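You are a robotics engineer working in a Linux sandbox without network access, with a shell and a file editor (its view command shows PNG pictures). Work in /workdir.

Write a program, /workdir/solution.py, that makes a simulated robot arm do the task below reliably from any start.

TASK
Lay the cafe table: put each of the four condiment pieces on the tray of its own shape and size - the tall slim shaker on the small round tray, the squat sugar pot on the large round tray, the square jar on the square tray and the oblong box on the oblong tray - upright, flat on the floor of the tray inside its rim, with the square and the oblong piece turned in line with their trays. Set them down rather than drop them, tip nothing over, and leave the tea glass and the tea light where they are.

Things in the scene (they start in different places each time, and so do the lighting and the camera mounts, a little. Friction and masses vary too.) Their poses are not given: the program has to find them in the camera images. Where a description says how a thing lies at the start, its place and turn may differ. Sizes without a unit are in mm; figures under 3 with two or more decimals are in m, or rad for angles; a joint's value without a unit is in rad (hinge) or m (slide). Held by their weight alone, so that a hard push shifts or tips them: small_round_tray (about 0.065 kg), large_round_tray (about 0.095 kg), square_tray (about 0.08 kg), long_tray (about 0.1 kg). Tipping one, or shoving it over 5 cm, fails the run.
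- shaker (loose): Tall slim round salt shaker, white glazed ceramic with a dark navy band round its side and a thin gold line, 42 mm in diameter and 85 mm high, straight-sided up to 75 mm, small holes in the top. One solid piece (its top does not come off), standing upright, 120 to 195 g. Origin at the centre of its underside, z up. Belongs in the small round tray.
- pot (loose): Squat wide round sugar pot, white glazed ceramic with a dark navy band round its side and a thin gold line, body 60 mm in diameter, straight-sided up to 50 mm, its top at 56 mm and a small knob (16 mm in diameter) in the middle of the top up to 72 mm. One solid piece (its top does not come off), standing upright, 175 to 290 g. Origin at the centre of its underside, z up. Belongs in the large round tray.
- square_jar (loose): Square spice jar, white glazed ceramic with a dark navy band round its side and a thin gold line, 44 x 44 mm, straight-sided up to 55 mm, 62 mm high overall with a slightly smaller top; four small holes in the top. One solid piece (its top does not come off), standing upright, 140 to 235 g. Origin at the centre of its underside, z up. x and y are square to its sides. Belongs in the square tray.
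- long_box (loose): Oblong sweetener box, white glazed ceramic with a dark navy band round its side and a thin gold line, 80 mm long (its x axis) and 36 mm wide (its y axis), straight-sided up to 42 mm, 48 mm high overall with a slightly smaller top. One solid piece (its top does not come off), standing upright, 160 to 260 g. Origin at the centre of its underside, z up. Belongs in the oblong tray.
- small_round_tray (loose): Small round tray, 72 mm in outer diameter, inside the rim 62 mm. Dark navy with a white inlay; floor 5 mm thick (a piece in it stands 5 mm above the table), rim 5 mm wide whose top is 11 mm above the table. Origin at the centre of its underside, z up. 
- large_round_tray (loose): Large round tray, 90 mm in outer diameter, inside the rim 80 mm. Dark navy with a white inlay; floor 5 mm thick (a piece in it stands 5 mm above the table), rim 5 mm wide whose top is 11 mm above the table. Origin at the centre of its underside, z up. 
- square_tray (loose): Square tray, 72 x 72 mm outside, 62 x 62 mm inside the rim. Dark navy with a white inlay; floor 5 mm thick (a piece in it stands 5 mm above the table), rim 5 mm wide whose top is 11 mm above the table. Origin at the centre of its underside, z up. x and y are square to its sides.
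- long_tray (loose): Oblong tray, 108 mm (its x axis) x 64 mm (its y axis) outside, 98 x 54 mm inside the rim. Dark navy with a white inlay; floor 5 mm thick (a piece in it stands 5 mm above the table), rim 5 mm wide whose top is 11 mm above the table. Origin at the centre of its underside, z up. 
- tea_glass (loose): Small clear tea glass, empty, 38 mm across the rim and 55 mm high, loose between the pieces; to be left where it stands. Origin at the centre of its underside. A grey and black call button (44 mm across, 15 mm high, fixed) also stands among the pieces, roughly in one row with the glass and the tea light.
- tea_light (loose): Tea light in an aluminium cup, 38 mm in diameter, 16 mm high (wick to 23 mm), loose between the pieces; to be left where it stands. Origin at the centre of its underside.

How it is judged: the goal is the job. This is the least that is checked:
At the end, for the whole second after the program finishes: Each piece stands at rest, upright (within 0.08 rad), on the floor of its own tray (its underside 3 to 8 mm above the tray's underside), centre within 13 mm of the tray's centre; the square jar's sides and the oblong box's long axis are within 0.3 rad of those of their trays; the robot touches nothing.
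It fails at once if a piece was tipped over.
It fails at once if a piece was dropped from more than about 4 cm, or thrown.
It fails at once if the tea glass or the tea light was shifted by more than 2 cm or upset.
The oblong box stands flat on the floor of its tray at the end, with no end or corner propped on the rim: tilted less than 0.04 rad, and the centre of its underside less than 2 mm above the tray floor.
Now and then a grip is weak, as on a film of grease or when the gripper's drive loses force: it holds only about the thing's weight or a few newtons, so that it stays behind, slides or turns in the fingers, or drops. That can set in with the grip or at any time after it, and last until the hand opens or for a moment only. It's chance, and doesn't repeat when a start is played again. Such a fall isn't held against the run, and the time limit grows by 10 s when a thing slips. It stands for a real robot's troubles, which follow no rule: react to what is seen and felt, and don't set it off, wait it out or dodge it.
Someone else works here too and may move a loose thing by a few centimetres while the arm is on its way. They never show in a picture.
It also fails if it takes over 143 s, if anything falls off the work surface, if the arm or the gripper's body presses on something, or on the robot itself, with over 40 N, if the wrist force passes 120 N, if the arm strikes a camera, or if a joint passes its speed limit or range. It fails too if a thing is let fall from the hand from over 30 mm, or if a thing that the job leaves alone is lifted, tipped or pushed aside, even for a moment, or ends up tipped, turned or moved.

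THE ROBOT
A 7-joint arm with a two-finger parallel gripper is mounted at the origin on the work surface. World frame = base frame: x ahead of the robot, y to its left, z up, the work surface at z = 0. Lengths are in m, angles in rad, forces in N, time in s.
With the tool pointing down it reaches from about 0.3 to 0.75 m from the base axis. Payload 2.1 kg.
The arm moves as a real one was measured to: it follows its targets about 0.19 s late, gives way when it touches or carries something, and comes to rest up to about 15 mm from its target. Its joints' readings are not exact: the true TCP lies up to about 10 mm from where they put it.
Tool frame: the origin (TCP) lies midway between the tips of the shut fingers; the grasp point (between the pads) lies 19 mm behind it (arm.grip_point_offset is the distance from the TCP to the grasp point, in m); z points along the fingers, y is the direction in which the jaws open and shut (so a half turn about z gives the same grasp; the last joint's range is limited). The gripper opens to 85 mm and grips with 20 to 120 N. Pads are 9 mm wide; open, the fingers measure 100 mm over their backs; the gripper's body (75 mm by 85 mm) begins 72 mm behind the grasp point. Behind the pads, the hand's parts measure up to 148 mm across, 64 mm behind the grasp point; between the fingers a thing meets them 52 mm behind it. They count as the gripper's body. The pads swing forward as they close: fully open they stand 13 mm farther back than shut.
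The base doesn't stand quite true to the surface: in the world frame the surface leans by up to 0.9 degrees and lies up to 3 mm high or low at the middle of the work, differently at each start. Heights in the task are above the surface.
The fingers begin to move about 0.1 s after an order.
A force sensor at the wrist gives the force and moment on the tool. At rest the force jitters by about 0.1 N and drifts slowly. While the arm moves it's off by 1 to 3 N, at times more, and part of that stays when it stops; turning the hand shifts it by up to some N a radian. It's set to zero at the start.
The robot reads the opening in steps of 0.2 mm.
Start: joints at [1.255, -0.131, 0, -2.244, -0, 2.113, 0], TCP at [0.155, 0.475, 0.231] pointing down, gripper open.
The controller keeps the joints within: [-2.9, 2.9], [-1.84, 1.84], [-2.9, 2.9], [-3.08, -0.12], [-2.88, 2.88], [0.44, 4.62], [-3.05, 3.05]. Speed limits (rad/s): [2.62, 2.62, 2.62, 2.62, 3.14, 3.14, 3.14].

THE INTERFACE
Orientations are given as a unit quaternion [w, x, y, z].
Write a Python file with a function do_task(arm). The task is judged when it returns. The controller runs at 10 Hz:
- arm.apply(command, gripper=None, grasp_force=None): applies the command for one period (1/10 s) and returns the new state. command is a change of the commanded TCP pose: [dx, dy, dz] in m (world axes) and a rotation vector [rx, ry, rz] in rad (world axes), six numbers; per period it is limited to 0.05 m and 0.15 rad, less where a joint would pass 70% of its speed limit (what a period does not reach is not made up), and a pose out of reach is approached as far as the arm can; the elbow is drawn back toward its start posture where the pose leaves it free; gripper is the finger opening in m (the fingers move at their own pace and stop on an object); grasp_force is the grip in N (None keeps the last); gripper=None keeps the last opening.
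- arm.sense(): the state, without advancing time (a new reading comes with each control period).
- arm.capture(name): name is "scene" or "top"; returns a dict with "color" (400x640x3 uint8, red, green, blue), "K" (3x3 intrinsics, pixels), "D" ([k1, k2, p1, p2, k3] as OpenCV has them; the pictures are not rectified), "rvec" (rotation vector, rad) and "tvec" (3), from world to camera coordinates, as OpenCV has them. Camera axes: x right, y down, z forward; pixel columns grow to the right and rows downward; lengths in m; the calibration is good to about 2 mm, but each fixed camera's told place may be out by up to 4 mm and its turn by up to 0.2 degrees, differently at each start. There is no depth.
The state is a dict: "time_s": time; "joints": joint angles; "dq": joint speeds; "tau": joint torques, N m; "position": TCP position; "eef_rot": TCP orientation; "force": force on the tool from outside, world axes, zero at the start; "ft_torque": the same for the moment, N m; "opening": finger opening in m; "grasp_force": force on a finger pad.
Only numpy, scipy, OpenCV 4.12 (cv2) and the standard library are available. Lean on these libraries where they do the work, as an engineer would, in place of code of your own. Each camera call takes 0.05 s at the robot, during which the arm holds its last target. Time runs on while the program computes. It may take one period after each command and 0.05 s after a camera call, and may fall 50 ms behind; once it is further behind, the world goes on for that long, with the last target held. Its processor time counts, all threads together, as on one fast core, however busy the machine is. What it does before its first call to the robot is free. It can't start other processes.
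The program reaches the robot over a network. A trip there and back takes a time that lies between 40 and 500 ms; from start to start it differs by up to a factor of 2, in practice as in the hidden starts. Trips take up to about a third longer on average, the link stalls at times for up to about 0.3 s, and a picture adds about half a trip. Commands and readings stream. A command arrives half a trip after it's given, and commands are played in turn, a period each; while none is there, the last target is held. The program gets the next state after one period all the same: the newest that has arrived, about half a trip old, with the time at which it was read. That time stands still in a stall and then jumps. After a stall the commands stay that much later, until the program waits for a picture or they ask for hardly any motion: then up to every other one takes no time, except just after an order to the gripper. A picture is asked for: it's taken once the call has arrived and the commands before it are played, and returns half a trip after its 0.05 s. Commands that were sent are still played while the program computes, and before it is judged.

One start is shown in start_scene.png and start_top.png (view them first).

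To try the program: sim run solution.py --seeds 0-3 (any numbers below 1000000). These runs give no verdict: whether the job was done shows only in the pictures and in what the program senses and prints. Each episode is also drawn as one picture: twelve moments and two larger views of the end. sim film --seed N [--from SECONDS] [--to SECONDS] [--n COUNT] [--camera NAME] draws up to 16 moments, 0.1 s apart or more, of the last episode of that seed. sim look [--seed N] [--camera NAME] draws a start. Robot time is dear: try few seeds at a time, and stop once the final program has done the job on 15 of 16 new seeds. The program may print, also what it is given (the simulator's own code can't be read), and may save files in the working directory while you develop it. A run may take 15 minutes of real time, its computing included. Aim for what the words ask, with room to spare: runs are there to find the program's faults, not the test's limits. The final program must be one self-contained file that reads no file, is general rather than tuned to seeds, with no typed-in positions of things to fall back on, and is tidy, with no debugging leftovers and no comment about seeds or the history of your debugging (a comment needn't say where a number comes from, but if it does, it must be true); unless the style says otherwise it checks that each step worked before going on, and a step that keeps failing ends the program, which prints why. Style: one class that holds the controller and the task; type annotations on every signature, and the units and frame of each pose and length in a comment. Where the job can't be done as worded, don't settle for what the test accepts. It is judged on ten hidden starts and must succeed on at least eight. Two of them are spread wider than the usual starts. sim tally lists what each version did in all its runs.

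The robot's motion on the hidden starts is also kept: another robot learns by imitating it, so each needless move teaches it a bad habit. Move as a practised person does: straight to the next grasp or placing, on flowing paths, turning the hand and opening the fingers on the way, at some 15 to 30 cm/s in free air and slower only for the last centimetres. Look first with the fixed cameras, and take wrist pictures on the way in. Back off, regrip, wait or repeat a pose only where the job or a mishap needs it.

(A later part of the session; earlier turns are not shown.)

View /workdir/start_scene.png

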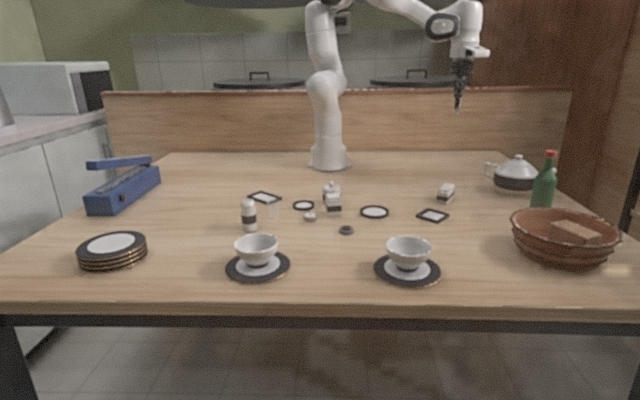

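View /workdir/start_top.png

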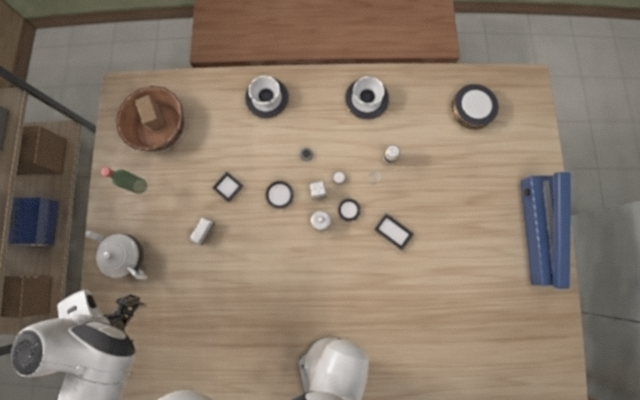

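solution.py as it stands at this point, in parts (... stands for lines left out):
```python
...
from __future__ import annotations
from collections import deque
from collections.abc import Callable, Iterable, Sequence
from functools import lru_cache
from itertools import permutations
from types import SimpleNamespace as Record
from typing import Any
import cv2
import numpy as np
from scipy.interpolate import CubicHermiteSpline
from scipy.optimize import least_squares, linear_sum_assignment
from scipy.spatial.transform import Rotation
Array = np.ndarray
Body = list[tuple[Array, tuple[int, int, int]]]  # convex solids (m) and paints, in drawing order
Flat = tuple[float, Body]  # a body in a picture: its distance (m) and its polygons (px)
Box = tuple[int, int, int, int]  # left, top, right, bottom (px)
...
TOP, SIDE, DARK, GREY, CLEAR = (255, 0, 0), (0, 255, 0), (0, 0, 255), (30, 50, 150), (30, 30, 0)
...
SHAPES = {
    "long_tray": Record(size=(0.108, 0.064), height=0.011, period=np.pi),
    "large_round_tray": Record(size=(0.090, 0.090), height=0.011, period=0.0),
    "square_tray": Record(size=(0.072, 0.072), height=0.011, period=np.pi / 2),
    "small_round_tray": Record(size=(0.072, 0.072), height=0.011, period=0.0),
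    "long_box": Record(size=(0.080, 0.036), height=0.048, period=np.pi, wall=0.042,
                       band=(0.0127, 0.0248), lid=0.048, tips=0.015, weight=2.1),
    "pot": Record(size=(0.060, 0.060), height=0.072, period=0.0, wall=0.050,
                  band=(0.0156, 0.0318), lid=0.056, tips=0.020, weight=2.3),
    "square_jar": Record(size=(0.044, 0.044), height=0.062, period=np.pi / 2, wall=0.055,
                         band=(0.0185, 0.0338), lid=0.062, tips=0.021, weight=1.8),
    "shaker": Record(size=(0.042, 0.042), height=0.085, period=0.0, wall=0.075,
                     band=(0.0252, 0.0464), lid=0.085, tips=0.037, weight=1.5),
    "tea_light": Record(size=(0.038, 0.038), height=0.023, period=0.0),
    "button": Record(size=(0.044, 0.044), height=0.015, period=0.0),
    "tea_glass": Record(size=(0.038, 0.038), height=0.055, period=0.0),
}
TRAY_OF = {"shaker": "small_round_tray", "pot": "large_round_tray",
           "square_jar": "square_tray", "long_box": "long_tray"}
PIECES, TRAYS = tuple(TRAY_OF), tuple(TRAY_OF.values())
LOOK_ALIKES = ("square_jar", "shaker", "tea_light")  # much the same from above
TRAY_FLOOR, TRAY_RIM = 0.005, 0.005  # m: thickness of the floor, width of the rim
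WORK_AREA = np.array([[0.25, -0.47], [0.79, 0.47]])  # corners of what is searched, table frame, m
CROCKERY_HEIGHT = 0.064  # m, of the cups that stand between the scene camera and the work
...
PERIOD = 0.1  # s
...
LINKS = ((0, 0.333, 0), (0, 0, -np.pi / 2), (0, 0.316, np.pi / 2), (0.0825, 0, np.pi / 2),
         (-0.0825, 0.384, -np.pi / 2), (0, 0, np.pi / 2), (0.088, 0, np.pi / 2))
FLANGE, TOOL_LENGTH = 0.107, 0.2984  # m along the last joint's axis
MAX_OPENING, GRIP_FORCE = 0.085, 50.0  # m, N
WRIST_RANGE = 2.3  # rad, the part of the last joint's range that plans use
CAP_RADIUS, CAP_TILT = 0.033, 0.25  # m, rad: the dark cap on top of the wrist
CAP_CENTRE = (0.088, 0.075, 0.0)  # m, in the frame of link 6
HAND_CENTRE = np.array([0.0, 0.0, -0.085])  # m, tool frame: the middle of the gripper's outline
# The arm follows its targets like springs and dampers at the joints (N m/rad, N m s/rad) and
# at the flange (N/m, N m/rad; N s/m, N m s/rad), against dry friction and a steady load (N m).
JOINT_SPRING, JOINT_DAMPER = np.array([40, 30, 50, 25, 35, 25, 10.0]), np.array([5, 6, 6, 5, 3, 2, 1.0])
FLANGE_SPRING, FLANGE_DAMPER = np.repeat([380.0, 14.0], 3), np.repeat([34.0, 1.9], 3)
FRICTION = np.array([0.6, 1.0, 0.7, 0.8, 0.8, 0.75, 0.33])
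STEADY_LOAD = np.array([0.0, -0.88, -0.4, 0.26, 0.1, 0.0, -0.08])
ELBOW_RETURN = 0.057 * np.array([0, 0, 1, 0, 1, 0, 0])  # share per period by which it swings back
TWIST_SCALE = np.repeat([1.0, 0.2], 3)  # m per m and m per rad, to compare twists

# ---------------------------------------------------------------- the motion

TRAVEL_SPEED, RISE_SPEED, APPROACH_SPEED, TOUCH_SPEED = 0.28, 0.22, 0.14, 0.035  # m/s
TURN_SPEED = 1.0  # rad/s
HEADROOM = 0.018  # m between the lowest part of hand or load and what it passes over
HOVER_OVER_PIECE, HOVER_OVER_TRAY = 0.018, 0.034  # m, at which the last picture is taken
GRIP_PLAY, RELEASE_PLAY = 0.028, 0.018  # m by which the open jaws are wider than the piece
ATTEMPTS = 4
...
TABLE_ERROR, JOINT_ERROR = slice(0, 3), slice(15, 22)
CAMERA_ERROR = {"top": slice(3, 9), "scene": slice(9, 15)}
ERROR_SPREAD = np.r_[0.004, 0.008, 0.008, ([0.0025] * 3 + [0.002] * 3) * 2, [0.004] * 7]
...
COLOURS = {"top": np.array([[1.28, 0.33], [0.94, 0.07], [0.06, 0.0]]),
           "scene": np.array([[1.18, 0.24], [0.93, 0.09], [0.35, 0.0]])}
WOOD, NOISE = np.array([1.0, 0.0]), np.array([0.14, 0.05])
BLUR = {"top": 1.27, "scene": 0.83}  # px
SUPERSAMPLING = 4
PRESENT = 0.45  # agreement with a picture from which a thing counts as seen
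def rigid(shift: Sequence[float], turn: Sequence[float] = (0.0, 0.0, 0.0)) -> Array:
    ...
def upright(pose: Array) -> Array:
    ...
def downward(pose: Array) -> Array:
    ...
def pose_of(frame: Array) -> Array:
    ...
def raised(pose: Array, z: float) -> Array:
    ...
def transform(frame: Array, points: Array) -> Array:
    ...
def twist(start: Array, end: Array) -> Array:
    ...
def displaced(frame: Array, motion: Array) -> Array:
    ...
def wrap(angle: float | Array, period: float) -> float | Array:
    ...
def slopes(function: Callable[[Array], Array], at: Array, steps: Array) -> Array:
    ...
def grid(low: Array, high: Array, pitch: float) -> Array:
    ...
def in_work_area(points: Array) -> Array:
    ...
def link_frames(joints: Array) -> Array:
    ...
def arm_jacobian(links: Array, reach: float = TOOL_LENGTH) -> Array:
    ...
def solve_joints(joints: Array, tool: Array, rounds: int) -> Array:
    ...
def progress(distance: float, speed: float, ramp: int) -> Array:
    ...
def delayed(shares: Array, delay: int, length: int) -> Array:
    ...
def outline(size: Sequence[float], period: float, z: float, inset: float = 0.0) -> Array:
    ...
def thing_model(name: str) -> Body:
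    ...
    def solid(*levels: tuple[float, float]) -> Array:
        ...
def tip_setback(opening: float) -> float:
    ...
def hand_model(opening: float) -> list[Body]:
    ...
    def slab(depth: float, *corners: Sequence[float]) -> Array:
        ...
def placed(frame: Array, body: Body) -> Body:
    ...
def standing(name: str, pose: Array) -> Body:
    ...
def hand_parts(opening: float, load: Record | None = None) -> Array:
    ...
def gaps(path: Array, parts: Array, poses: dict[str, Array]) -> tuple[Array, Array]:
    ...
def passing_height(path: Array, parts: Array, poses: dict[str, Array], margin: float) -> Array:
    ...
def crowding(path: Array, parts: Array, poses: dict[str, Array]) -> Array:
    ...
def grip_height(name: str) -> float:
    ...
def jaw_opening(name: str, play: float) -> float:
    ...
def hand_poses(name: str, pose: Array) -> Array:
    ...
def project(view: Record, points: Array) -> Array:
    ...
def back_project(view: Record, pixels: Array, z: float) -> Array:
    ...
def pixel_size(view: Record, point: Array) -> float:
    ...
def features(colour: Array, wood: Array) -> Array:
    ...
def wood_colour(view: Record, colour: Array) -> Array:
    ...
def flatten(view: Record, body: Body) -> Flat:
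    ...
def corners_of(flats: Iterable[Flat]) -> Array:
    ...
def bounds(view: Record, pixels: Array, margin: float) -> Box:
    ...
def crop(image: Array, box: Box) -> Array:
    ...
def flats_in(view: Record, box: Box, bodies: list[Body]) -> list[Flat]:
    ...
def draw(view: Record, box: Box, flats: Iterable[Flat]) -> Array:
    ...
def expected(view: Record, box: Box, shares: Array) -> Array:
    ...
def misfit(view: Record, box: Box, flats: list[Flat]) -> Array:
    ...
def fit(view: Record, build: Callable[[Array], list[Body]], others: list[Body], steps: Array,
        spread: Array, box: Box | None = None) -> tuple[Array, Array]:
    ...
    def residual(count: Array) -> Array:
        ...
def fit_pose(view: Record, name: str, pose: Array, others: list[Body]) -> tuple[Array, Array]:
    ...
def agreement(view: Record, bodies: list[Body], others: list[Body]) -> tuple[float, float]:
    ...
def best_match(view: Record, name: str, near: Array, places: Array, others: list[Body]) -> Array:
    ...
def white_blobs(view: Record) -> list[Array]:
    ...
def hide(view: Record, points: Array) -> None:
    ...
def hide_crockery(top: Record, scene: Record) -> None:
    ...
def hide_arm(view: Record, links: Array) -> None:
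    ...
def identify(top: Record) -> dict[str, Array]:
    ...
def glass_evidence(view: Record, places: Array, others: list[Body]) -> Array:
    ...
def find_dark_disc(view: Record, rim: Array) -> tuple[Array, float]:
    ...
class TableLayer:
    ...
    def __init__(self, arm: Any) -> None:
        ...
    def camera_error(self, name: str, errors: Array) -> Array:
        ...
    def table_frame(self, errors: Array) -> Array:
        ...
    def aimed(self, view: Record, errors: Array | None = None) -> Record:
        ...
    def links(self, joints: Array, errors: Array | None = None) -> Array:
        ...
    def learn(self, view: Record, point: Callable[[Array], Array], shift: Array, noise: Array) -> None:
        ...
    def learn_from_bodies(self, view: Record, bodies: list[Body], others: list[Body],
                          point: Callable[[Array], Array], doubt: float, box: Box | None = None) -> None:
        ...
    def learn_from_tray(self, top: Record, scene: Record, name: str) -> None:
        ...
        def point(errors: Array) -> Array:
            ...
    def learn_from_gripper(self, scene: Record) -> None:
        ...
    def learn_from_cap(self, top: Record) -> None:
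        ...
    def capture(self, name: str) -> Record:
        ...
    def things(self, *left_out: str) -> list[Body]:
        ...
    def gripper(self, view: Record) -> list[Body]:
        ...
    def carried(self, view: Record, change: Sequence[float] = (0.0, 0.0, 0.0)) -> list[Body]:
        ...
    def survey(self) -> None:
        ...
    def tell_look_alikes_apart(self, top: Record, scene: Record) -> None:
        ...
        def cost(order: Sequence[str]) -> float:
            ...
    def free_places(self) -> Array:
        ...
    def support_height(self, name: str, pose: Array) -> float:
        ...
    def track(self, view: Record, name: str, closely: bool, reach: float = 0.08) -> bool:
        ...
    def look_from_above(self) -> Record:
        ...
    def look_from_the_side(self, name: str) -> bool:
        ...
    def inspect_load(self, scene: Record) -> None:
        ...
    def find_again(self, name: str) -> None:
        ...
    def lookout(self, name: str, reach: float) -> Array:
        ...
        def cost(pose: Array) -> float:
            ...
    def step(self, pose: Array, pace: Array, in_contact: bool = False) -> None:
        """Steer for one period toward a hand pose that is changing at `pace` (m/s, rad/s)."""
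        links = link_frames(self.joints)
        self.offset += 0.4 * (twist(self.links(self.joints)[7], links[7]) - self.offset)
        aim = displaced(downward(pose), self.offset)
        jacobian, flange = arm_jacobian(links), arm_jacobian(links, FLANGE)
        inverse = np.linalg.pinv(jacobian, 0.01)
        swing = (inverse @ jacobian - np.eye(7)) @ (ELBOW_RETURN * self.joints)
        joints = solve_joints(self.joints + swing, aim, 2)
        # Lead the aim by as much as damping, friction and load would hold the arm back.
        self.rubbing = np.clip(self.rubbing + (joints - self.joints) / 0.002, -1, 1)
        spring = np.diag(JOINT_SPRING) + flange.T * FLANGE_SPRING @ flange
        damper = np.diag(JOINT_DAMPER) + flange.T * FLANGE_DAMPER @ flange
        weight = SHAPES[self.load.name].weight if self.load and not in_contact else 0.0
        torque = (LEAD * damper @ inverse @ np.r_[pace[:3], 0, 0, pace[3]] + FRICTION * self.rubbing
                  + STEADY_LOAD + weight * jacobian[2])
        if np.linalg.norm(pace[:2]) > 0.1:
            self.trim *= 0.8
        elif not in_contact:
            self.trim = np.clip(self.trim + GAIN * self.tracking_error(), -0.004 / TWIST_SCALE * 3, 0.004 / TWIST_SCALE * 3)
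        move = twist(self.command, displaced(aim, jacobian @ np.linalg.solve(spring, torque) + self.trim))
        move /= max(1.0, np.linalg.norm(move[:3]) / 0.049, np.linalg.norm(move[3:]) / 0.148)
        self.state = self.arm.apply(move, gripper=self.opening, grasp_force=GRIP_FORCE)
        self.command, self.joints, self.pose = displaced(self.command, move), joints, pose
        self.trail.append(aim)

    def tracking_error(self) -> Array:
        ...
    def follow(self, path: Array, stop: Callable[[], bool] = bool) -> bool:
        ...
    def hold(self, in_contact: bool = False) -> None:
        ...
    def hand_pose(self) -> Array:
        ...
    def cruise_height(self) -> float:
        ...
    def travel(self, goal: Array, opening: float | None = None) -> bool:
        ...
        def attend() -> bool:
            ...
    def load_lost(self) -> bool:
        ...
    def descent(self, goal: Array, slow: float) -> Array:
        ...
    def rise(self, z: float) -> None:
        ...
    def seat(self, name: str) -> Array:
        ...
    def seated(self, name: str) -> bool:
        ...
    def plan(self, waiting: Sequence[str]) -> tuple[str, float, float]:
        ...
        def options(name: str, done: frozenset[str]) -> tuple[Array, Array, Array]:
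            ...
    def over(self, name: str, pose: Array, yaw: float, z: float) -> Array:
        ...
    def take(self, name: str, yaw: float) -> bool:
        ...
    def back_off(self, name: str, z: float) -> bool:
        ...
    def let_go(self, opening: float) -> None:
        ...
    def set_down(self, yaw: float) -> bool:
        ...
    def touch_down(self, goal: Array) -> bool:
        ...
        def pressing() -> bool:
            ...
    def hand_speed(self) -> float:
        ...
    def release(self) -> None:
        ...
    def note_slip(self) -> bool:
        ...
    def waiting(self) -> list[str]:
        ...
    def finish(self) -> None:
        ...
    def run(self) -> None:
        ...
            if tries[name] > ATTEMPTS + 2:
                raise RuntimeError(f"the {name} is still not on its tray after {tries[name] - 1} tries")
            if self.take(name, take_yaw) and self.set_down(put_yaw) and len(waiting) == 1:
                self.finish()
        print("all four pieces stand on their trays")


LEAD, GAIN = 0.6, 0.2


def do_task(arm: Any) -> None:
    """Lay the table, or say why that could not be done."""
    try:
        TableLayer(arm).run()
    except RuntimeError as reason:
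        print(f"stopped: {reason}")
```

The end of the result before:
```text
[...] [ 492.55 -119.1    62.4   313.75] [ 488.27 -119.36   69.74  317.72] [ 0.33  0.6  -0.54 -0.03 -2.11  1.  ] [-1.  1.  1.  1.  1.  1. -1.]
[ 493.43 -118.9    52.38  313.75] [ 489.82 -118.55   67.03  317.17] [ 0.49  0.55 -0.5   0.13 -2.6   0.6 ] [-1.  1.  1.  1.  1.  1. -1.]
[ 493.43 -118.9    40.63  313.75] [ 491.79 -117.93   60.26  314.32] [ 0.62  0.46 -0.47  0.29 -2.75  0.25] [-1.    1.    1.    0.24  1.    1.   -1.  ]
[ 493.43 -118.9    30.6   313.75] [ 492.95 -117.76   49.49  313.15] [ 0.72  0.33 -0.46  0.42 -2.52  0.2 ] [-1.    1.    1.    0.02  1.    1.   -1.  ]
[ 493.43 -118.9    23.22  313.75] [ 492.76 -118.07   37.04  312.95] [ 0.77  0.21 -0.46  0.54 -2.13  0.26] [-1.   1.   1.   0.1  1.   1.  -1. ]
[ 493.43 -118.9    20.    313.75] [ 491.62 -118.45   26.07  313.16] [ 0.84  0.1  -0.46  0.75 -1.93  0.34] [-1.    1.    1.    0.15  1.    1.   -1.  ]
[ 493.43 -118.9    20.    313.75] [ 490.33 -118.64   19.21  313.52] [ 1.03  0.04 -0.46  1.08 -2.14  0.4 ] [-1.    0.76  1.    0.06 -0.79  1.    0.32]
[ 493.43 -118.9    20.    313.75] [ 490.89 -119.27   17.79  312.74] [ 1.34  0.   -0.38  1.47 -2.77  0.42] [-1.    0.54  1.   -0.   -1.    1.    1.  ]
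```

```bash
cd /workdir; python - <<'E'
s=open('solution.py').read()
a=s.index("        torque = (LEAD");b=s.index("        move /= max")
s=s[:a]+'''        give = jacobian @ np.linalg.inv(spring)
        drag = DAMPING_LEAD * damper @ inverse @ np.r_[pace[:3], 0, 0, pace[3]]
        lead = give @ (drag + STEADY_LOAD + weight * jacobian[2]) + FRICTION_LEAD * (give @ (FRICTION * self.rubbing))
        if np.linalg.norm(pace[:2]) > 0.1:
            self.trim *= 0.8
        elif not in_contact:
            limit = TRIM_LIMIT / TWIST_SCALE
            self.trim = np.clip(self.trim + TRIM_GAIN * self.tracking_error(), -limit, limit)
        move = twist(self.command, displaced(aim, lead + self.trim))
'''+s[b:]
s=s.replace("LEAD, GAIN = 0.6, 0.2\n\n\n","")
s=s.replace("TWIST_SCALE = np","""# The shares of these that the commands make up for; the arm's momentum does the rest.
DAMPING_LEAD, FRICTION_LEAD = 0.5, np.array([1, 1, 0.3, 1, 1, 1])
TRIM_GAIN, TRIM_LIMIT = 0.08, 0.012  # per period, m: the feedback on what error is left
TWIST_SCALE = np""")
open('solution.py','w').write(s)
E
cat > rec.txt <<'E'


import pickle as _p, time as _t, traceback as _tb, os as _os
class _Rec:
    def __init__(s,a): s.a=a; s.log=[]; s.T=None
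    def sense(s): r=s.a.sense(); s.log.append(('sense',r)); return r
    def capture(s,n): r=s.a.capture(n); s.log.append(('capture',n,r,s.T.errors.copy(),{k:v.copy() for k,v in s.T.poses.items()},dict(vars(s.T.load)) if s.T.load else None)); return r
    def apply(s,m,**k): r=s.a.apply(m,**k); s.log.append(('apply',r,m,k,s.T.pose.copy(),s.T.errors)); return r
def do_task(arm):
    r=_Rec(arm); T=r.T=TableLayer(r); pr=print
    np.set_printoptions(precision=1,suppress=True,linewidth=200)
    def P(*a): r.log.append(('print',r.a.sense()['time_s'],a)); pr(round(r.a.sense()['time_s'],1),*a)
    globals()['print']=P
    ol=T.learn
    def learn(view,pt,shift,noise): r.log.append(('learn',view.name,shift,np.sqrt(np.diag(noise)))); ol(view,pt,shift,noise)
    T.learn=learn
    td=T.touch_down
    def touch(goal): k=td(goal); P('touch',T.load.name,k,(T.hand_pose()-goal)*1e3,'along',round(T.load.along*1e3,1),'drop',round((T.load.drop-grip_height(T.load.name))*1e3,1)); return k
    T.touch_down=touch
    try: T.run()
    except Exception: P(_tb.format_exc()[-700:])
    t_end=r.a.sense()['time_s']
    if not T.load and EXTRA:
        T.travel(np.array([.2,.42,.22,1.1])); top=T.capture('top'); T.lost.clear()
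        P0={n:fit_pose(top,n,T.poses[n],T.things(n))[0] for n in PIECES+TRAYS}
        pr('final',*[f"{n} {(P0[n]-P0[t])[:2]*1e3} {wrap(P0[n][3]-P0[t][3],SHAPES[n].period):.2f};" for n,t in TRAY_OF.items()])
    g=T.cameras['top'].centre; name='data/run_%d_%s.pkl'%(int(_t.time())%100000,'%.0f'%(g[0]*1e4)); pr(name)
    _p.dump(r.log,open('/workdir/'+name,'wb'))
E
cat > mk.sh <<'E'
#!/bin/bash
(cat solution.py rec.txt; echo "EXTRA=${2:-1}") > dev.py; sim run dev.py --seeds $1
E
chmod +x mk.sh; time ./mk.sh 0-1
```

```text
seed 0: ran (33.01 s, 1.31 s of it while the program computed)
  peaks (forces smoothed over 0.04 s; joint_speed as a share of its limit): {'wrist_N': 8.72, 'joint_speed': 0.37}
  printed:
    7.0 touch long_box True [-2.9 -0.6 -0.1  2.2] along -0.2 drop 0.6
    13.9 touch shaker True [-1.6  0.8 -2.   0.6] along -0.5 drop -2.4
    20.6 touch pot True [ 1.5 -1.7 -0.3 -8.6] along 2.3 drop -0.6
    26.9 touch square_jar True [ 1.7 -2.3  1.   0.3] along 2.1 drop -1.8
    28.4 all four pieces stand on their trays
    final shaker [-0.8  2.5] -0.00; pot [-0.8 -1.6] -0.00; square_jar [ 3.3 -1.2] -0.07; long_box [-4.3 -3.5] 0.04;
    data/run_20766_2677.pkl
seed 1: ran (39.2 s, 1.32 s of it while the program computed)
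  peaks (forces smoothed over 0.04 s; joint_speed as a share of its limit): {'wrist_N': 11.15, 'joint_speed': 0.38}
  printed:
    8.2 touch long_box True [ 0.1  1.1 -1.1 -0.4] along -1.5 drop 0.3
    14.7 touch shaker True [-0.9 -1.3 -0.5 -0.9] along -0.9 drop 0.1
    21.5 touch square_jar True [-1.8  1.6 -0.3  8.1] along 0.6 drop -0.8
    26.7 touch long_box True [ 1.3 -0.2 -0.8  0.1] along -0.3 drop -1.3
    33.6 touch pot True [0.1 1.8 1.9 1.7] along 0.5 drop -0.7
    34.8 all four pieces stand on their trays
    final shaker [-3.8 -3.3] -0.00; pot [-0.9  3. ] -0.00; square_jar [0.9 5.3] 0.01; long_box [-0.8  3.3] -0.01;
    data/run_20776_2670.pkl
seed 0 drawn, picture: /workdir/pics/film_16_0.png
seed 1 drawn, picture: /workdir/pics/film_16_1.png
2 run

real	0m52.462s
user	0m0.040s
sys	0m0.014s
```

View /workdir/pics/film_16_1.png

```bash
cd /workdir; cat > show.py <<'E'
import pickle,sys,numpy as np,solution as S
np.set_printoptions(linewidth=220,suppress=True,precision=1)
log=pickle.load(open(sys.argv[1],'rb'));a,b=map(float,sys.argv[2:4]);t=0
for e in log:
    if e[0] in('sense','apply'): t=e[1]['time_s']
    if not a<=t<=b: continue
    if e[0]=='apply':
        s=e[1];print(f"{t:.2f}",e[4]*[1e3,1e3,1e3,57.3],s['position']*1e3,'F',s['force'],f"op {s['opening']*1e3:.1f}/{e[3]['gripper']*1e3:.0f} gf {s['grasp_force']:.1f}")
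    elif e[0]=='capture': print('  cap',e[1],{k[:2]+k[-5:]:(v*[1e3,1e3,1e3,57.3]).round().astype(int).tolist() for k,v in e[4].items() if k in S.PIECES+S.TRAYS})
    elif e[0]=='learn': print('  learn',e[1],np.array2string(e[2],precision=2),np.array2string(e[3],precision=2))
    elif e[0]=='print': print(e)
E
python show.py data/run_20776_2670.pkl 0 9.5;python show.py data/run_20776_2670.pkl 9.5 99 | grep -E "^ |print"
```

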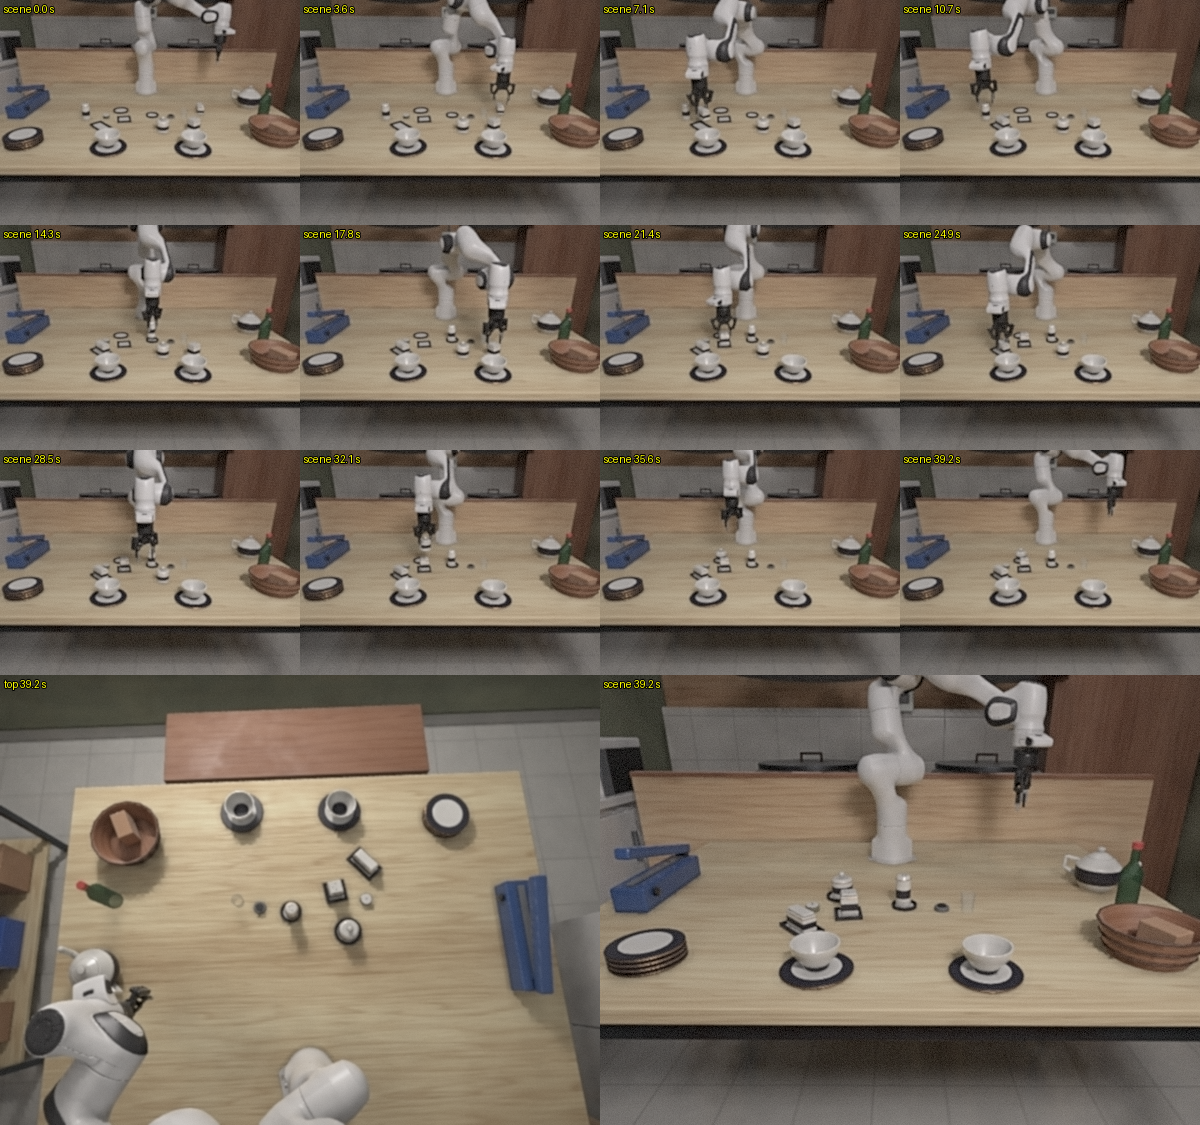

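```text
  cap top {}
  cap scene {'la_tray': [412, -134, 0, 88], 'log_box': [428, 324, 0, 176], 'sm_tray': [485, 47, 0, 178], 'sq_tray': [547, -101, 0, 9], 'shhaker': [539, -303, 0, 88], 'lo_tray': [639, -203, 0, 40], 'sqe_jar': [676, 241, 0, 123], 'popot': [676, 94, 0, 60]}
  learn scene [-2.2   1.68] [0.26 0.22]
  learn scene [ 0.04 -0.08] [0.24 0.2 ]
  learn scene [-0.1   0.54] [0.24 0.22]
0.83 [155.2 475.1 230.   71.9] [155.2 475.1 230. ] F [-0.   0.1  0.1] op 85.4/85 gf 0.0
0.93 [156.5 474.4 230.   71.6] [155.2 475.1 230. ] F [-0.1  0.2  0.1] op 85.4/64 gf 0.0
1.03 [161.4 471.6 230.   70.2] [156.3 474.4 229.7] F [-1.   0.2  0.7] op 84.9/64 gf 0.0
1.13 [171.1 466.2 230.   67.5] [160.7 471.4 229.1] F [-1.4  0.7 -0.6] op 71.7/64 gf 0.0
1.23 [185.6 458.  230.   63.5] [169.5 465.8 228.6] F [-1.3  0.8  0.1] op 64.0/64 gf 0.0
1.33 [203.7 447.8 230.   58.4] [182.8 458.  228.5] F [-0.1  0.3  0.8] op 64.0/64 gf 0.0
1.43 [223.1 436.8 230.   53.1] [200.3 448.1 228.6] F [ 1.7  1.6 -1.7] op 64.0/64 gf 0.0
1.53 [242.5 425.9 230.   47.7] [220.7 436.5 228.8] F [-1.6  0.4  0.4] op 64.0/64 gf 0.0
1.63 [261.9 414.9 228.   42.3] [241.3 424.5 228.8] F [-2.   0.6 -1.1] op 64.0/64 gf 0.0
1.73 [281.3 404.  220.6  36.9] [261.1 412.8 228.3] F [-1.6 -0.1 -0.5] op 64.0/64 gf 0.0
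1.83 [300.7 393.  206.6  31.5] [280.3 402.  225.3] F [-1.5  0.2  3.4] op 64.0/64 gf 0.0
1.93 [320.1 382.1 187.3  26.1] [299.2 391.6 216.2] F [-0.4  0.4  0.9] op 64.0/64 gf 0.0
2.03 [339.5 371.2 166.   20.7] [318.1 380.6 200. ] F [-2.5  0.2  0.9] op 64.0/64 gf 0.0
2.13 [358.9 360.2 144.6  15.3] [336.5 369.4 178.5] F [-4.4  1.7 -0.1] op 64.0/64 gf 0.0
2.23 [378.3 349.3 123.3   9.9] [355.  358.2 155.2] F [-0.3  0.4 -1. ] op 64.0/64 gf 0.0
2.33 [396.4 339.1 101.9   4.9] [373.6 347.4 132.1] F [-3.  -0.4  0.7] op 64.0/64 gf 0.0
2.43 [411.  330.8  82.6   0.9] [391.8 336.9 109.9] F [-3.9 -2.1 -0.1] op 64.0/64 gf 0.0
2.53 [420.7 325.4  68.6  -1.8] [408.  327.4  89.3] F [-3.5  1.   0.1] op 64.0/64 gf 0.0
2.63 [425.5 322.6  61.3  -3.2] [420.2 320.   71.9] F [-2.5 -0.2  0. ] op 64.0/64 gf 0.0
  cap scene {'la_tray': [414, -134, 0, 88], 'log_box': [427, 322, 0, 176], 'sm_tray': [486, 47, 0, 178], 'sq_tray': [548, -101, 0, 9], 'shhaker': [535, -301, 0, 88], 'lo_tray': [641, -205, 0, 42], 'sqe_jar': [673, 240, 0, 125], 'popot': [679, 95, 0, 60]}
  cap top {'la_tray': [414, -134, 0, 88], 'log_box': [427, 322, 0, 176], 'sm_tray': [486, 47, 0, 178], 'sq_tray': [548, -101, 0, 9], 'shhaker': [535, -301, 0, 88], 'lo_tray': [641, -205, 0, 42], 'sqe_jar': [673, 240, 0, 125], 'popot': [679, 95, 0, 60]}
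  learn top [-0.5   2.75] [0.72 0.72]
  learn scene [ 0.48 -0.22] [1.19 1.2 ]
3.18 [426.8 321.9  59.2  -3.5] [431.6 319.2  54.9] F [-3.7  0.3  0.2] op 64.0/64 gf 0.0
3.28 [426.8 321.9  57.7  -3.5] [431.7 319.2  55. ] F [-3.7  0.2  0.1] op 64.0/64 gf 0.0
3.38 [426.8 321.9  52.3  -3.5] [431.7 319.1  54.9] F [-3.8  0.1  0.1] op 64.0/64 gf 0.0
3.48 [426.8 321.9  43.1  -3.5] [432.1 319.   54. ] F [-3.6  0.3  0.5] op 64.0/64 gf 0.0
3.58 [426.8 321.9  32.3  -3.5] [433.1 319.   49.6] F [-4.   0.  -0.1] op 64.0/64 gf 0.0
3.68 [426.8 321.9  23.2  -3.5] [434.  318.6  41. ] F [-4.1  0.1 -0.5] op 64.0/64 gf 0.0
3.78 [426.8 321.9  16.3  -3.5] [434.3 317.8  30.1] F [-3.1  0.9  0.2] op 64.0/64 gf 0.0
3.88 [426.8 321.9  13.2  -3.5] [433.9 316.9  19.9] F [-4.1 -0.  -0.7] op 64.0/0 gf 0.0
  cap top {'la_tray': [414, -134, 0, 88], 'sm_tray': [486, 47, 0, 178], 'sq_tray': [548, -101, 0, 9], 'shhaker': [535, -301, 0, 88], 'lo_tray': [641, -205, 0, 42], 'sqe_jar': [673, 240, 0, 125], 'popot': [679, 95, 0, 60]}
  learn top [-0.12  0.25] [0.88 0.88]
4.25 [426.8 321.9  13.2  -3.5] [434.4 316.6  12. ] F [-3.4  0.4 -2.1] op 34.6/0 gf 51.6
4.35 [426.8 321.9  13.2  -3.5] [434.2 316.4  11.5] F [-3.7  0.4 -2. ] op 34.6/0 gf 51.6
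4.45 [426.8 321.9  15.9  -3.5] [434.1 316.3  11.3] F [-3.8  0.  -0.1] op 34.6/0 gf 51.8
4.55 [426.8 321.9  25.1  -3.5] [434.  316.4  11.6] F [-3.5  0.2 -2.7] op 34.6/0 gf 51.7
4.65 [427.5 320.2  40.7  -3.4] [433.  316.4  14.7] F [-3.3 -0.3 -3.2] op 34.6/0 gf 51.6
4.75 [430.1 314.   59.   -2.8] [432.9 315.5  24.4] F [-3.6  0.8 -3.1] op 34.6/0 gf 51.6
4.85 [435.2 301.4  74.7  -1.7] [435.3 311.8  41. ] F [-3.6  1.5 -2.6] op 34.6/0 gf 51.6
4.95 [442.8 282.7  83.9  -0.1] [440.6 303.   60.7] F [-5.3  0.4 -2.1] op 34.6/0 gf 51.6
5.05 [452.4 259.3  86.5   1.9] [448.1 287.5  77.5] F [-5.6  1.1 -1.2] op 34.6/0 gf 51.7
5.15 [462.6 234.3  86.5   4.1] [457.5 264.9  87. ] F [-3.7 -0.  -0.5] op 34.6/0 gf 51.7
5.25 [472.9 209.2  86.5   6.3] [467.5 237.6  89.2] F [-3.7  1.1 -3.9] op 34.6/0 gf 51.7
5.35 [483.1 184.2  86.5   8.5] [476.9 209.1  87.6] F [-3.6 -1.9 -2.3] op 34.6/0 gf 51.7
5.45 [493.4 159.1  86.5  10.6] [486.2 182.1  86.5] F [-2.8 -0.4 -3.3] op 34.6/0 gf 51.7
5.55 [503.6 134.1  86.5  12.8] [495.8 157.2  86.8] F [-2.1 -0.9 -1.3] op 34.6/0 gf 51.7
5.65 [513.8 109.   86.5  15. ] [506.4 133.1  87.1] F [-1.8 -0.  -3.3] op 34.6/0 gf 51.7
5.75 [524.1  84.   86.5  17.2] [516.5 108.9  87. ] F [-2.9  2.3 -3.1] op 34.6/0 gf 51.7
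5.85 [534.3  59.   86.5  19.4] [526.6  84.2  86.8] F [-2.9 -0.1 -2.5] op 34.6/0 gf 51.7
5.95 [544.5  33.9  86.5  21.5] [536.6  59.2  86.6] F [-4.1 -0.2 -3.1] op 34.6/0 gf 51.7
6.05 [554.8   8.9  86.5  23.7] [546.5  34.   86.6] F [-2.  -1.7 -1. ] op 34.6/0 gf 51.7
6.15 [565.  -16.2  86.5  25.9] [556.3   8.9  86.7] F [-1.9  0.1 -2.6] op 34.6/0 gf 51.7
6.25 [575.3 -41.2  86.5  28.1] [566.1 -16.1  86.8] F [-2.4  0.8 -1.1] op 34.6/0 gf 51.7
6.35 [585.5 -66.3  86.5  30.3] [575.9 -41.   86.9] F [-3.2 -0.5 -3.1] op 34.6/0 gf 51.7
6.45 [595.7 -91.3  86.5  32.4] [585.7 -65.8  87.1] F [-1.4 -0.6 -3.4] op 34.6/0 gf 51.7
6.55 [ 606.  -116.3   86.5   34.6] [595.5 -90.8  87.3] F [-2.7  0.9 -1.3] op 34.6/0 gf 51.7
6.65 [ 616.2 -141.4   84.9   36.8] [ 605.3 -115.9   87.3] F [-2.1 -1.9 -2.2] op 34.6/0 gf 51.8
6.75 [ 625.8 -164.8   79.    38.8] [ 615.1 -140.6   86.5] F [-1.  -0.7 -1.3] op 34.6/0 gf 51.8
6.85 [ 633.4 -183.5   69.5   40.5] [ 624.6 -164.5   83.4] F [-1.6 -0.2 -2.7] op 34.6/0 gf 51.8
6.95 [ 638.6 -196.1   60.    41.6] [ 632.6 -185.8   76.3] F [-3.2 -1.  -1.3] op 34.6/0 gf 51.8
7.05 [ 641.1 -202.3   54.2   42.1] [ 638.2 -202.    65.8] F [-0.3 -1.5 -2.8] op 34.6/0 gf 51.8
  cap scene {'la_tray': [414, -134, 0, 88], 'sm_tray': [486, 47, 0, 178], 'sq_tray': [548, -101, 0, 9], 'shhaker': [535, -301, 0, 88], 'lo_tray': [641, -205, 0, 42], 'sqe_jar': [673, 240, 0, 125], 'popot': [679, 95, 0, 60]}
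  learn scene [2.86 1.03] [1.55 1.55]
7.42 [ 641.8 -204.    52.5   42.2] [ 645.5 -212.    46.4] F [-1.5 -0.5 -2.5] op 34.6/0 gf 51.7
7.53 [ 641.8 -204.    50.6   42.2] [ 647.3 -211.    47.5] F [-1.6 -0.6 -2.3] op 34.6/0 gf 51.7
7.62 [ 641.8 -204.    44.1   42.2] [ 647.7 -210.9   47.7] F [-1.8 -0.5 -2.2] op 34.6/0 gf 51.7
7.72 [ 641.8 -204.    34.9   42.2] [ 648.1 -211.2   46.2] F [-1.2 -0.8 -1.3] op 34.6/0 gf 51.7
7.83 [ 641.8 -204.    27.1   42.2] [ 648.  -211.2   40.9] F [-2.   0.3 -0.5] op 34.6/0 gf 51.7
7.92 [ 641.8 -204.    22.4   42.2] [ 647.  -211.    32.5] F [-1.8 -1.1 -1.6] op 34.6/0 gf 51.7
8.03 [ 641.8 -204.    19.7   42.2] [ 645.9 -211.1   24.1] F [-1.9  0.6 -2.4] op 34.6/0 gf 51.6
8.12 [ 641.8 -204.    16.9   42.2] [ 645.3 -211.3   18.3] F [-1.1 -0.6 -2.7] op 34.6/0 gf 51.6
8.22 [ 641.8 -204.    15.5   42.2] [ 645.4 -211.6   15.8] F [-2.7 -0.1  2.2] op 34.6/0 gf 52.1
('print', 8.225, ('touch', 'long_box', True, array([ 0.1,  1.1, -1.1, -0.4]), 'along', np.float64(-1.5), 'drop', np.float64(0.3)))
8.32 [ 641.8 -204.    17.4   42.2] [ 645.9 -211.9   16. ] F [-1.8 -0.2 -0. ] op 34.6/54 gf 51.9
  cap top {'la_tray': [414, -134, 0, 88], 'sm_tray': [486, 47, 0, 178], 'sq_tray': [548, -101, 0, 9], 'shhaker': [535, -301, 0, 88], 'lo_tray': [641, -205, 0, 42], 'sqe_jar': [673, 240, 0, 125], 'popot': [679, 95, 0, 60], 'log_box': [641, -204, 5, 42]}
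  learn top [-1.75  1.38] [0.44 0.44]
8.70 [ 641.8 -204.    17.4   42.2] [ 644.5 -211.    14.2] F [-1.6 -0.6 -0. ] op 54.0/54 gf 0.0
8.80 [ 641.8 -204.    20.4   42.2] [ 644.4 -211.    14.2] F [-1.6 -0.6 -0. ] op 54.0/54 gf 0.0
8.90 [ 641.8 -204.    30.7   42.2] [ 644.6 -211.3   14.9] F [-1.8 -0.7 -0.9] op 54.0/54 gf 0.0
9.00 [ 640.6 -205.1   48.2   42.3] [ 645.  -211.9   19.7] F [-1.6 -0.8 -1.8] op 54.0/54 gf 0.0
9.10 [ 636.2 -209.1   68.7   42.3] [ 644.8 -213.3   32. ] F [-1.4 -0.9 -1.5] op 54.0/70 gf 0.0
9.20 [ 627.3 -217.2   86.2   42.3] [ 643.6 -217.    51.8] F [0.  0.5 0.5] op 54.0/70 gf 0.0
9.30 [ 614.  -229.4   96.5   42.4] [ 638.8 -224.7   74.5] F [0.3 1.  0.9] op 67.5/70 gf 0.0
9.40 [ 597.5 -244.5   99.5   42.4] [ 628.6 -236.8   93.2] F [-1.4  0.6  0.3] op 70.0/70 gf 0.0
9.50 [ 579.7 -260.7   99.5   42.5] [ 613.3 -252.3  103.4] F [-1.5 -0.2  0.3] op 70.0/70 gf 0.0
  cap scene {'la_tray': [414, -134, 0, 88], 'sm_tray': [486, 47, 0, 178], 'sq_tray': [548, -101, 0, 9], 'shhaker': [535, -301, 0, 88], 'lo_tray': [641, -205, 0, 42], 'sqe_jar': [673, 240, 0, 125], 'popot': [679, 95, 0, 60], 'log_box': [641, -204, 5, 42]}
  learn scene [0.29 0.02] [0.77 0.77]
  cap top {'la_tray': [414, -134, 0, 88], 'sm_tray': [486, 47, 0, 178], 'sq_tray': [548, -101, 0, 9], 'lo_tray': [641, -205, 0, 42], 'sqe_jar': [673, 240, 0, 125], 'popot': [679, 95, 0, 60], 'log_box': [641, -204, 5, 42]}
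  learn top [-0.38  0.38] [0.77 0.77]
  cap scene {'la_tray': [414, -134, 0, 88], 'sm_tray': [486, 47, 0, 178], 'sq_tray': [548, -101, 0, 9], 'lo_tray': [641, -205, 0, 42], 'sqe_jar': [673, 240, 0, 125], 'popot': [679, 95, 0, 60], 'log_box': [641, -204, 5, 42]}
  learn scene [-0.33 -0.54] [1.16 1.16]
('print', 14.7333, ('touch', 'shaker', True, array([-0.9, -1.3, -0.5, -0.9]), 'along', np.float64(-0.9), 'drop', np.float64(0.1)))
  cap top {'la_tray': [414, -134, 0, 88], 'sm_tray': [486, 47, 0, 178], 'sq_tray': [548, -101, 0, 9], 'lo_tray': [641, -205, 0, 42], 'sqe_jar': [673, 240, 0, 125], 'popot': [679, 95, 0, 60], 'log_box': [641, -204, 5, 42], 'shhaker': [485, 46, 5, 43]}
  learn top [ 0.   -0.38] [0.41 0.41]
  cap scene {'la_tray': [414, -134, 0, 88], 'sm_tray': [486, 47, 0, 178], 'sq_tray': [548, -101, 0, 9], 'lo_tray': [641, -205, 0, 42], 'sqe_jar': [673, 240, 0, 125], 'popot': [679, 95, 0, 60], 'log_box': [643, -196, 5, 41], 'shhaker': [485, 46, 5, 43]}
  learn scene [-0.27 -1.22] [1.69 1.69]
  cap top {'la_tray': [414, -134, 0, 88], 'sm_tray': [486, 47, 0, 178], 'sq_tray': [548, -101, 0, 9], 'lo_tray': [641, -205, 0, 42], 'popot': [679, 95, 0, 60], 'log_box': [643, -196, 5, 41], 'shhaker': [485, 46, 5, 43]}
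  learn top [ 0.5  -0.25] [0.82 0.82]
  cap scene {'la_tray': [414, -134, 0, 88], 'sm_tray': [486, 47, 0, 178], 'sq_tray': [548, -101, 0, 9], 'lo_tray': [641, -205, 0, 42], 'popot': [679, 95, 0, 60], 'log_box': [643, -196, 5, 41], 'shhaker': [485, 46, 5, 43]}
  learn scene [ 0.58 -0.27] [1.29 1.29]
('print', 21.5417, ('touch', 'square_jar', True, array([-1.8,  1.6, -0.3,  8.1]), 'along', np.float64(0.6), 'drop', np.float64(-0.8)))
  cap top {'la_tray': [414, -134, 0, 88], 'sm_tray': [486, 47, 0, 178], 'sq_tray': [548, -101, 0, 9], 'lo_tray': [641, -205, 0, 42], 'popot': [679, 95, 0, 60], 'log_box': [643, -196, 5, 41], 'shhaker': [485, 46, 5, 43], 'sqe_jar': [546, -100, 5, 10]}
  learn top [-0.12  0.  ] [0.37 0.37]
  cap scene {'la_tray': [414, -134, 0, 88], 'sm_tray': [486, 47, 0, 178], 'sq_tray': [548, -101, 0, 9], 'lo_tray': [641, -205, 0, 42], 'popot': [679, 95, 0, 60], 'log_box': [643, -196, 5, 41], 'shhaker': [485, 46, 5, 43], 'sqe_jar': [546, -100, 5, 10]}
  learn scene [ 0.52 -0.38] [1.27 1.27]
  cap top {'la_tray': [414, -134, 0, 88], 'sm_tray': [486, 47, 0, 178], 'sq_tray': [548, -101, 0, 9], 'lo_tray': [641, -205, 0, 42], 'popot': [679, 95, 0, 60], 'shhaker': [485, 46, 5, 43], 'sqe_jar': [546, -100, 5, 10]}
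  learn top [0.   0.25] [0.78 0.78]
  cap scene {'la_tray': [414, -134, 0, 88], 'sm_tray': [486, 47, 0, 178], 'sq_tray': [548, -101, 0, 9], 'lo_tray': [641, -205, 0, 42], 'popot': [679, 95, 0, 60], 'shhaker': [485, 46, 5, 43], 'sqe_jar': [546, -100, 5, 10]}
  learn scene [0.28 0.3 ] [0.66 0.68]
('print', 26.7417, ('touch', 'long_box', True, array([ 1.3, -0.2, -0.8,  0.1]), 'along', np.float64(-0.3), 'drop', np.float64(-1.3)))
  cap top {'la_tray': [414, -134, 0, 88], 'sm_tray': [486, 47, 0, 178], 'sq_tray': [548, -101, 0, 9], 'lo_tray': [641, -205, 0, 42], 'popot': [679, 95, 0, 60], 'shhaker': [485, 46, 5, 43], 'sqe_jar': [546, -100, 5, 10], 'log_box': [642, -205, 5, 42]}
  learn top [-0.12  0.25] [0.4 0.4]
  cap scene {'la_tray': [414, -134, 0, 88], 'sm_tray': [486, 47, 0, 178], 'sq_tray': [548, -101, 0, 9], 'lo_tray': [641, -205, 0, 42], 'popot': [679, 95, 0, 60], 'shhaker': [485, 46, 5, 43], 'sqe_jar': [546, -100, 5, 10], 'log_box': [642, -205, 5, 42]}
  learn scene [-0.54 -0.88] [1.1  1.11]
  cap top {'la_tray': [414, -134, 0, 88], 'sm_tray': [486, 47, 0, 178], 'sq_tray': [548, -101, 0, 9], 'lo_tray': [641, -205, 0, 42], 'shhaker': [485, 46, 5, 43], 'sqe_jar': [546, -100, 5, 10], 'log_box': [642, -205, 5, 42]}
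  learn top [0.12 0.  ] [0.71 0.71]
  cap scene {'la_tray': [414, -134, 0, 88], 'sm_tray': [486, 47, 0, 178], 'sq_tray': [548, -101, 0, 9], 'lo_tray': [641, -205, 0, 42], 'shhaker': [485, 46, 5, 43], 'sqe_jar': [546, -100, 5, 10], 'log_box': [642, -202, 5, 41]}
  learn scene [-0.01 -0.53] [1.01 1.02]
('print', 33.5917, ('touch', 'pot', True, array([0.1, 1.8, 1.9, 1.7]), 'along', np.float64(0.5), 'drop', np.float64(-0.7)))
  cap top {'la_tray': [414, -134, 0, 88], 'sm_tray': [486, 47, 0, 178], 'sq_tray': [548, -101, 0, 9], 'lo_tray': [641, -205, 0, 42], 'shhaker': [485, 46, 5, 43], 'sqe_jar': [546, -100, 5, 10], 'log_box': [642, -202, 5, 41], 'popot': [414, -133, 5, 43]}
  learn top [-0.12 -0.38] [0.41 0.41]
  cap scene {'la_tray': [414, -134, 0, 88], 'sm_tray': [486, 47, 0, 178], 'sq_tray': [548, -101, 0, 9], 'lo_tray': [641, -205, 0, 42], 'shhaker': [485, 46, 5, 43], 'sqe_jar': [546, -100, 5, 10], 'log_box': [642, -202, 5, 41], 'popot': [414, -133, 5, 43]}
('print', 34.8417, ('all four pieces stand on their trays',))
  cap top {'la_tray': [414, -134, 0, 88], 'sm_tray': [486, 47, 0, 178], 'sq_tray': [548, -101, 0, 9], 'lo_tray': [641, -205, 0, 42], 'shhaker': [485, 46, 5, 43], 'sqe_jar': [546, -100, 5, 10], 'log_box': [642, -202, 5, 41], 'popot': [414, -133, 5, 43]}
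```

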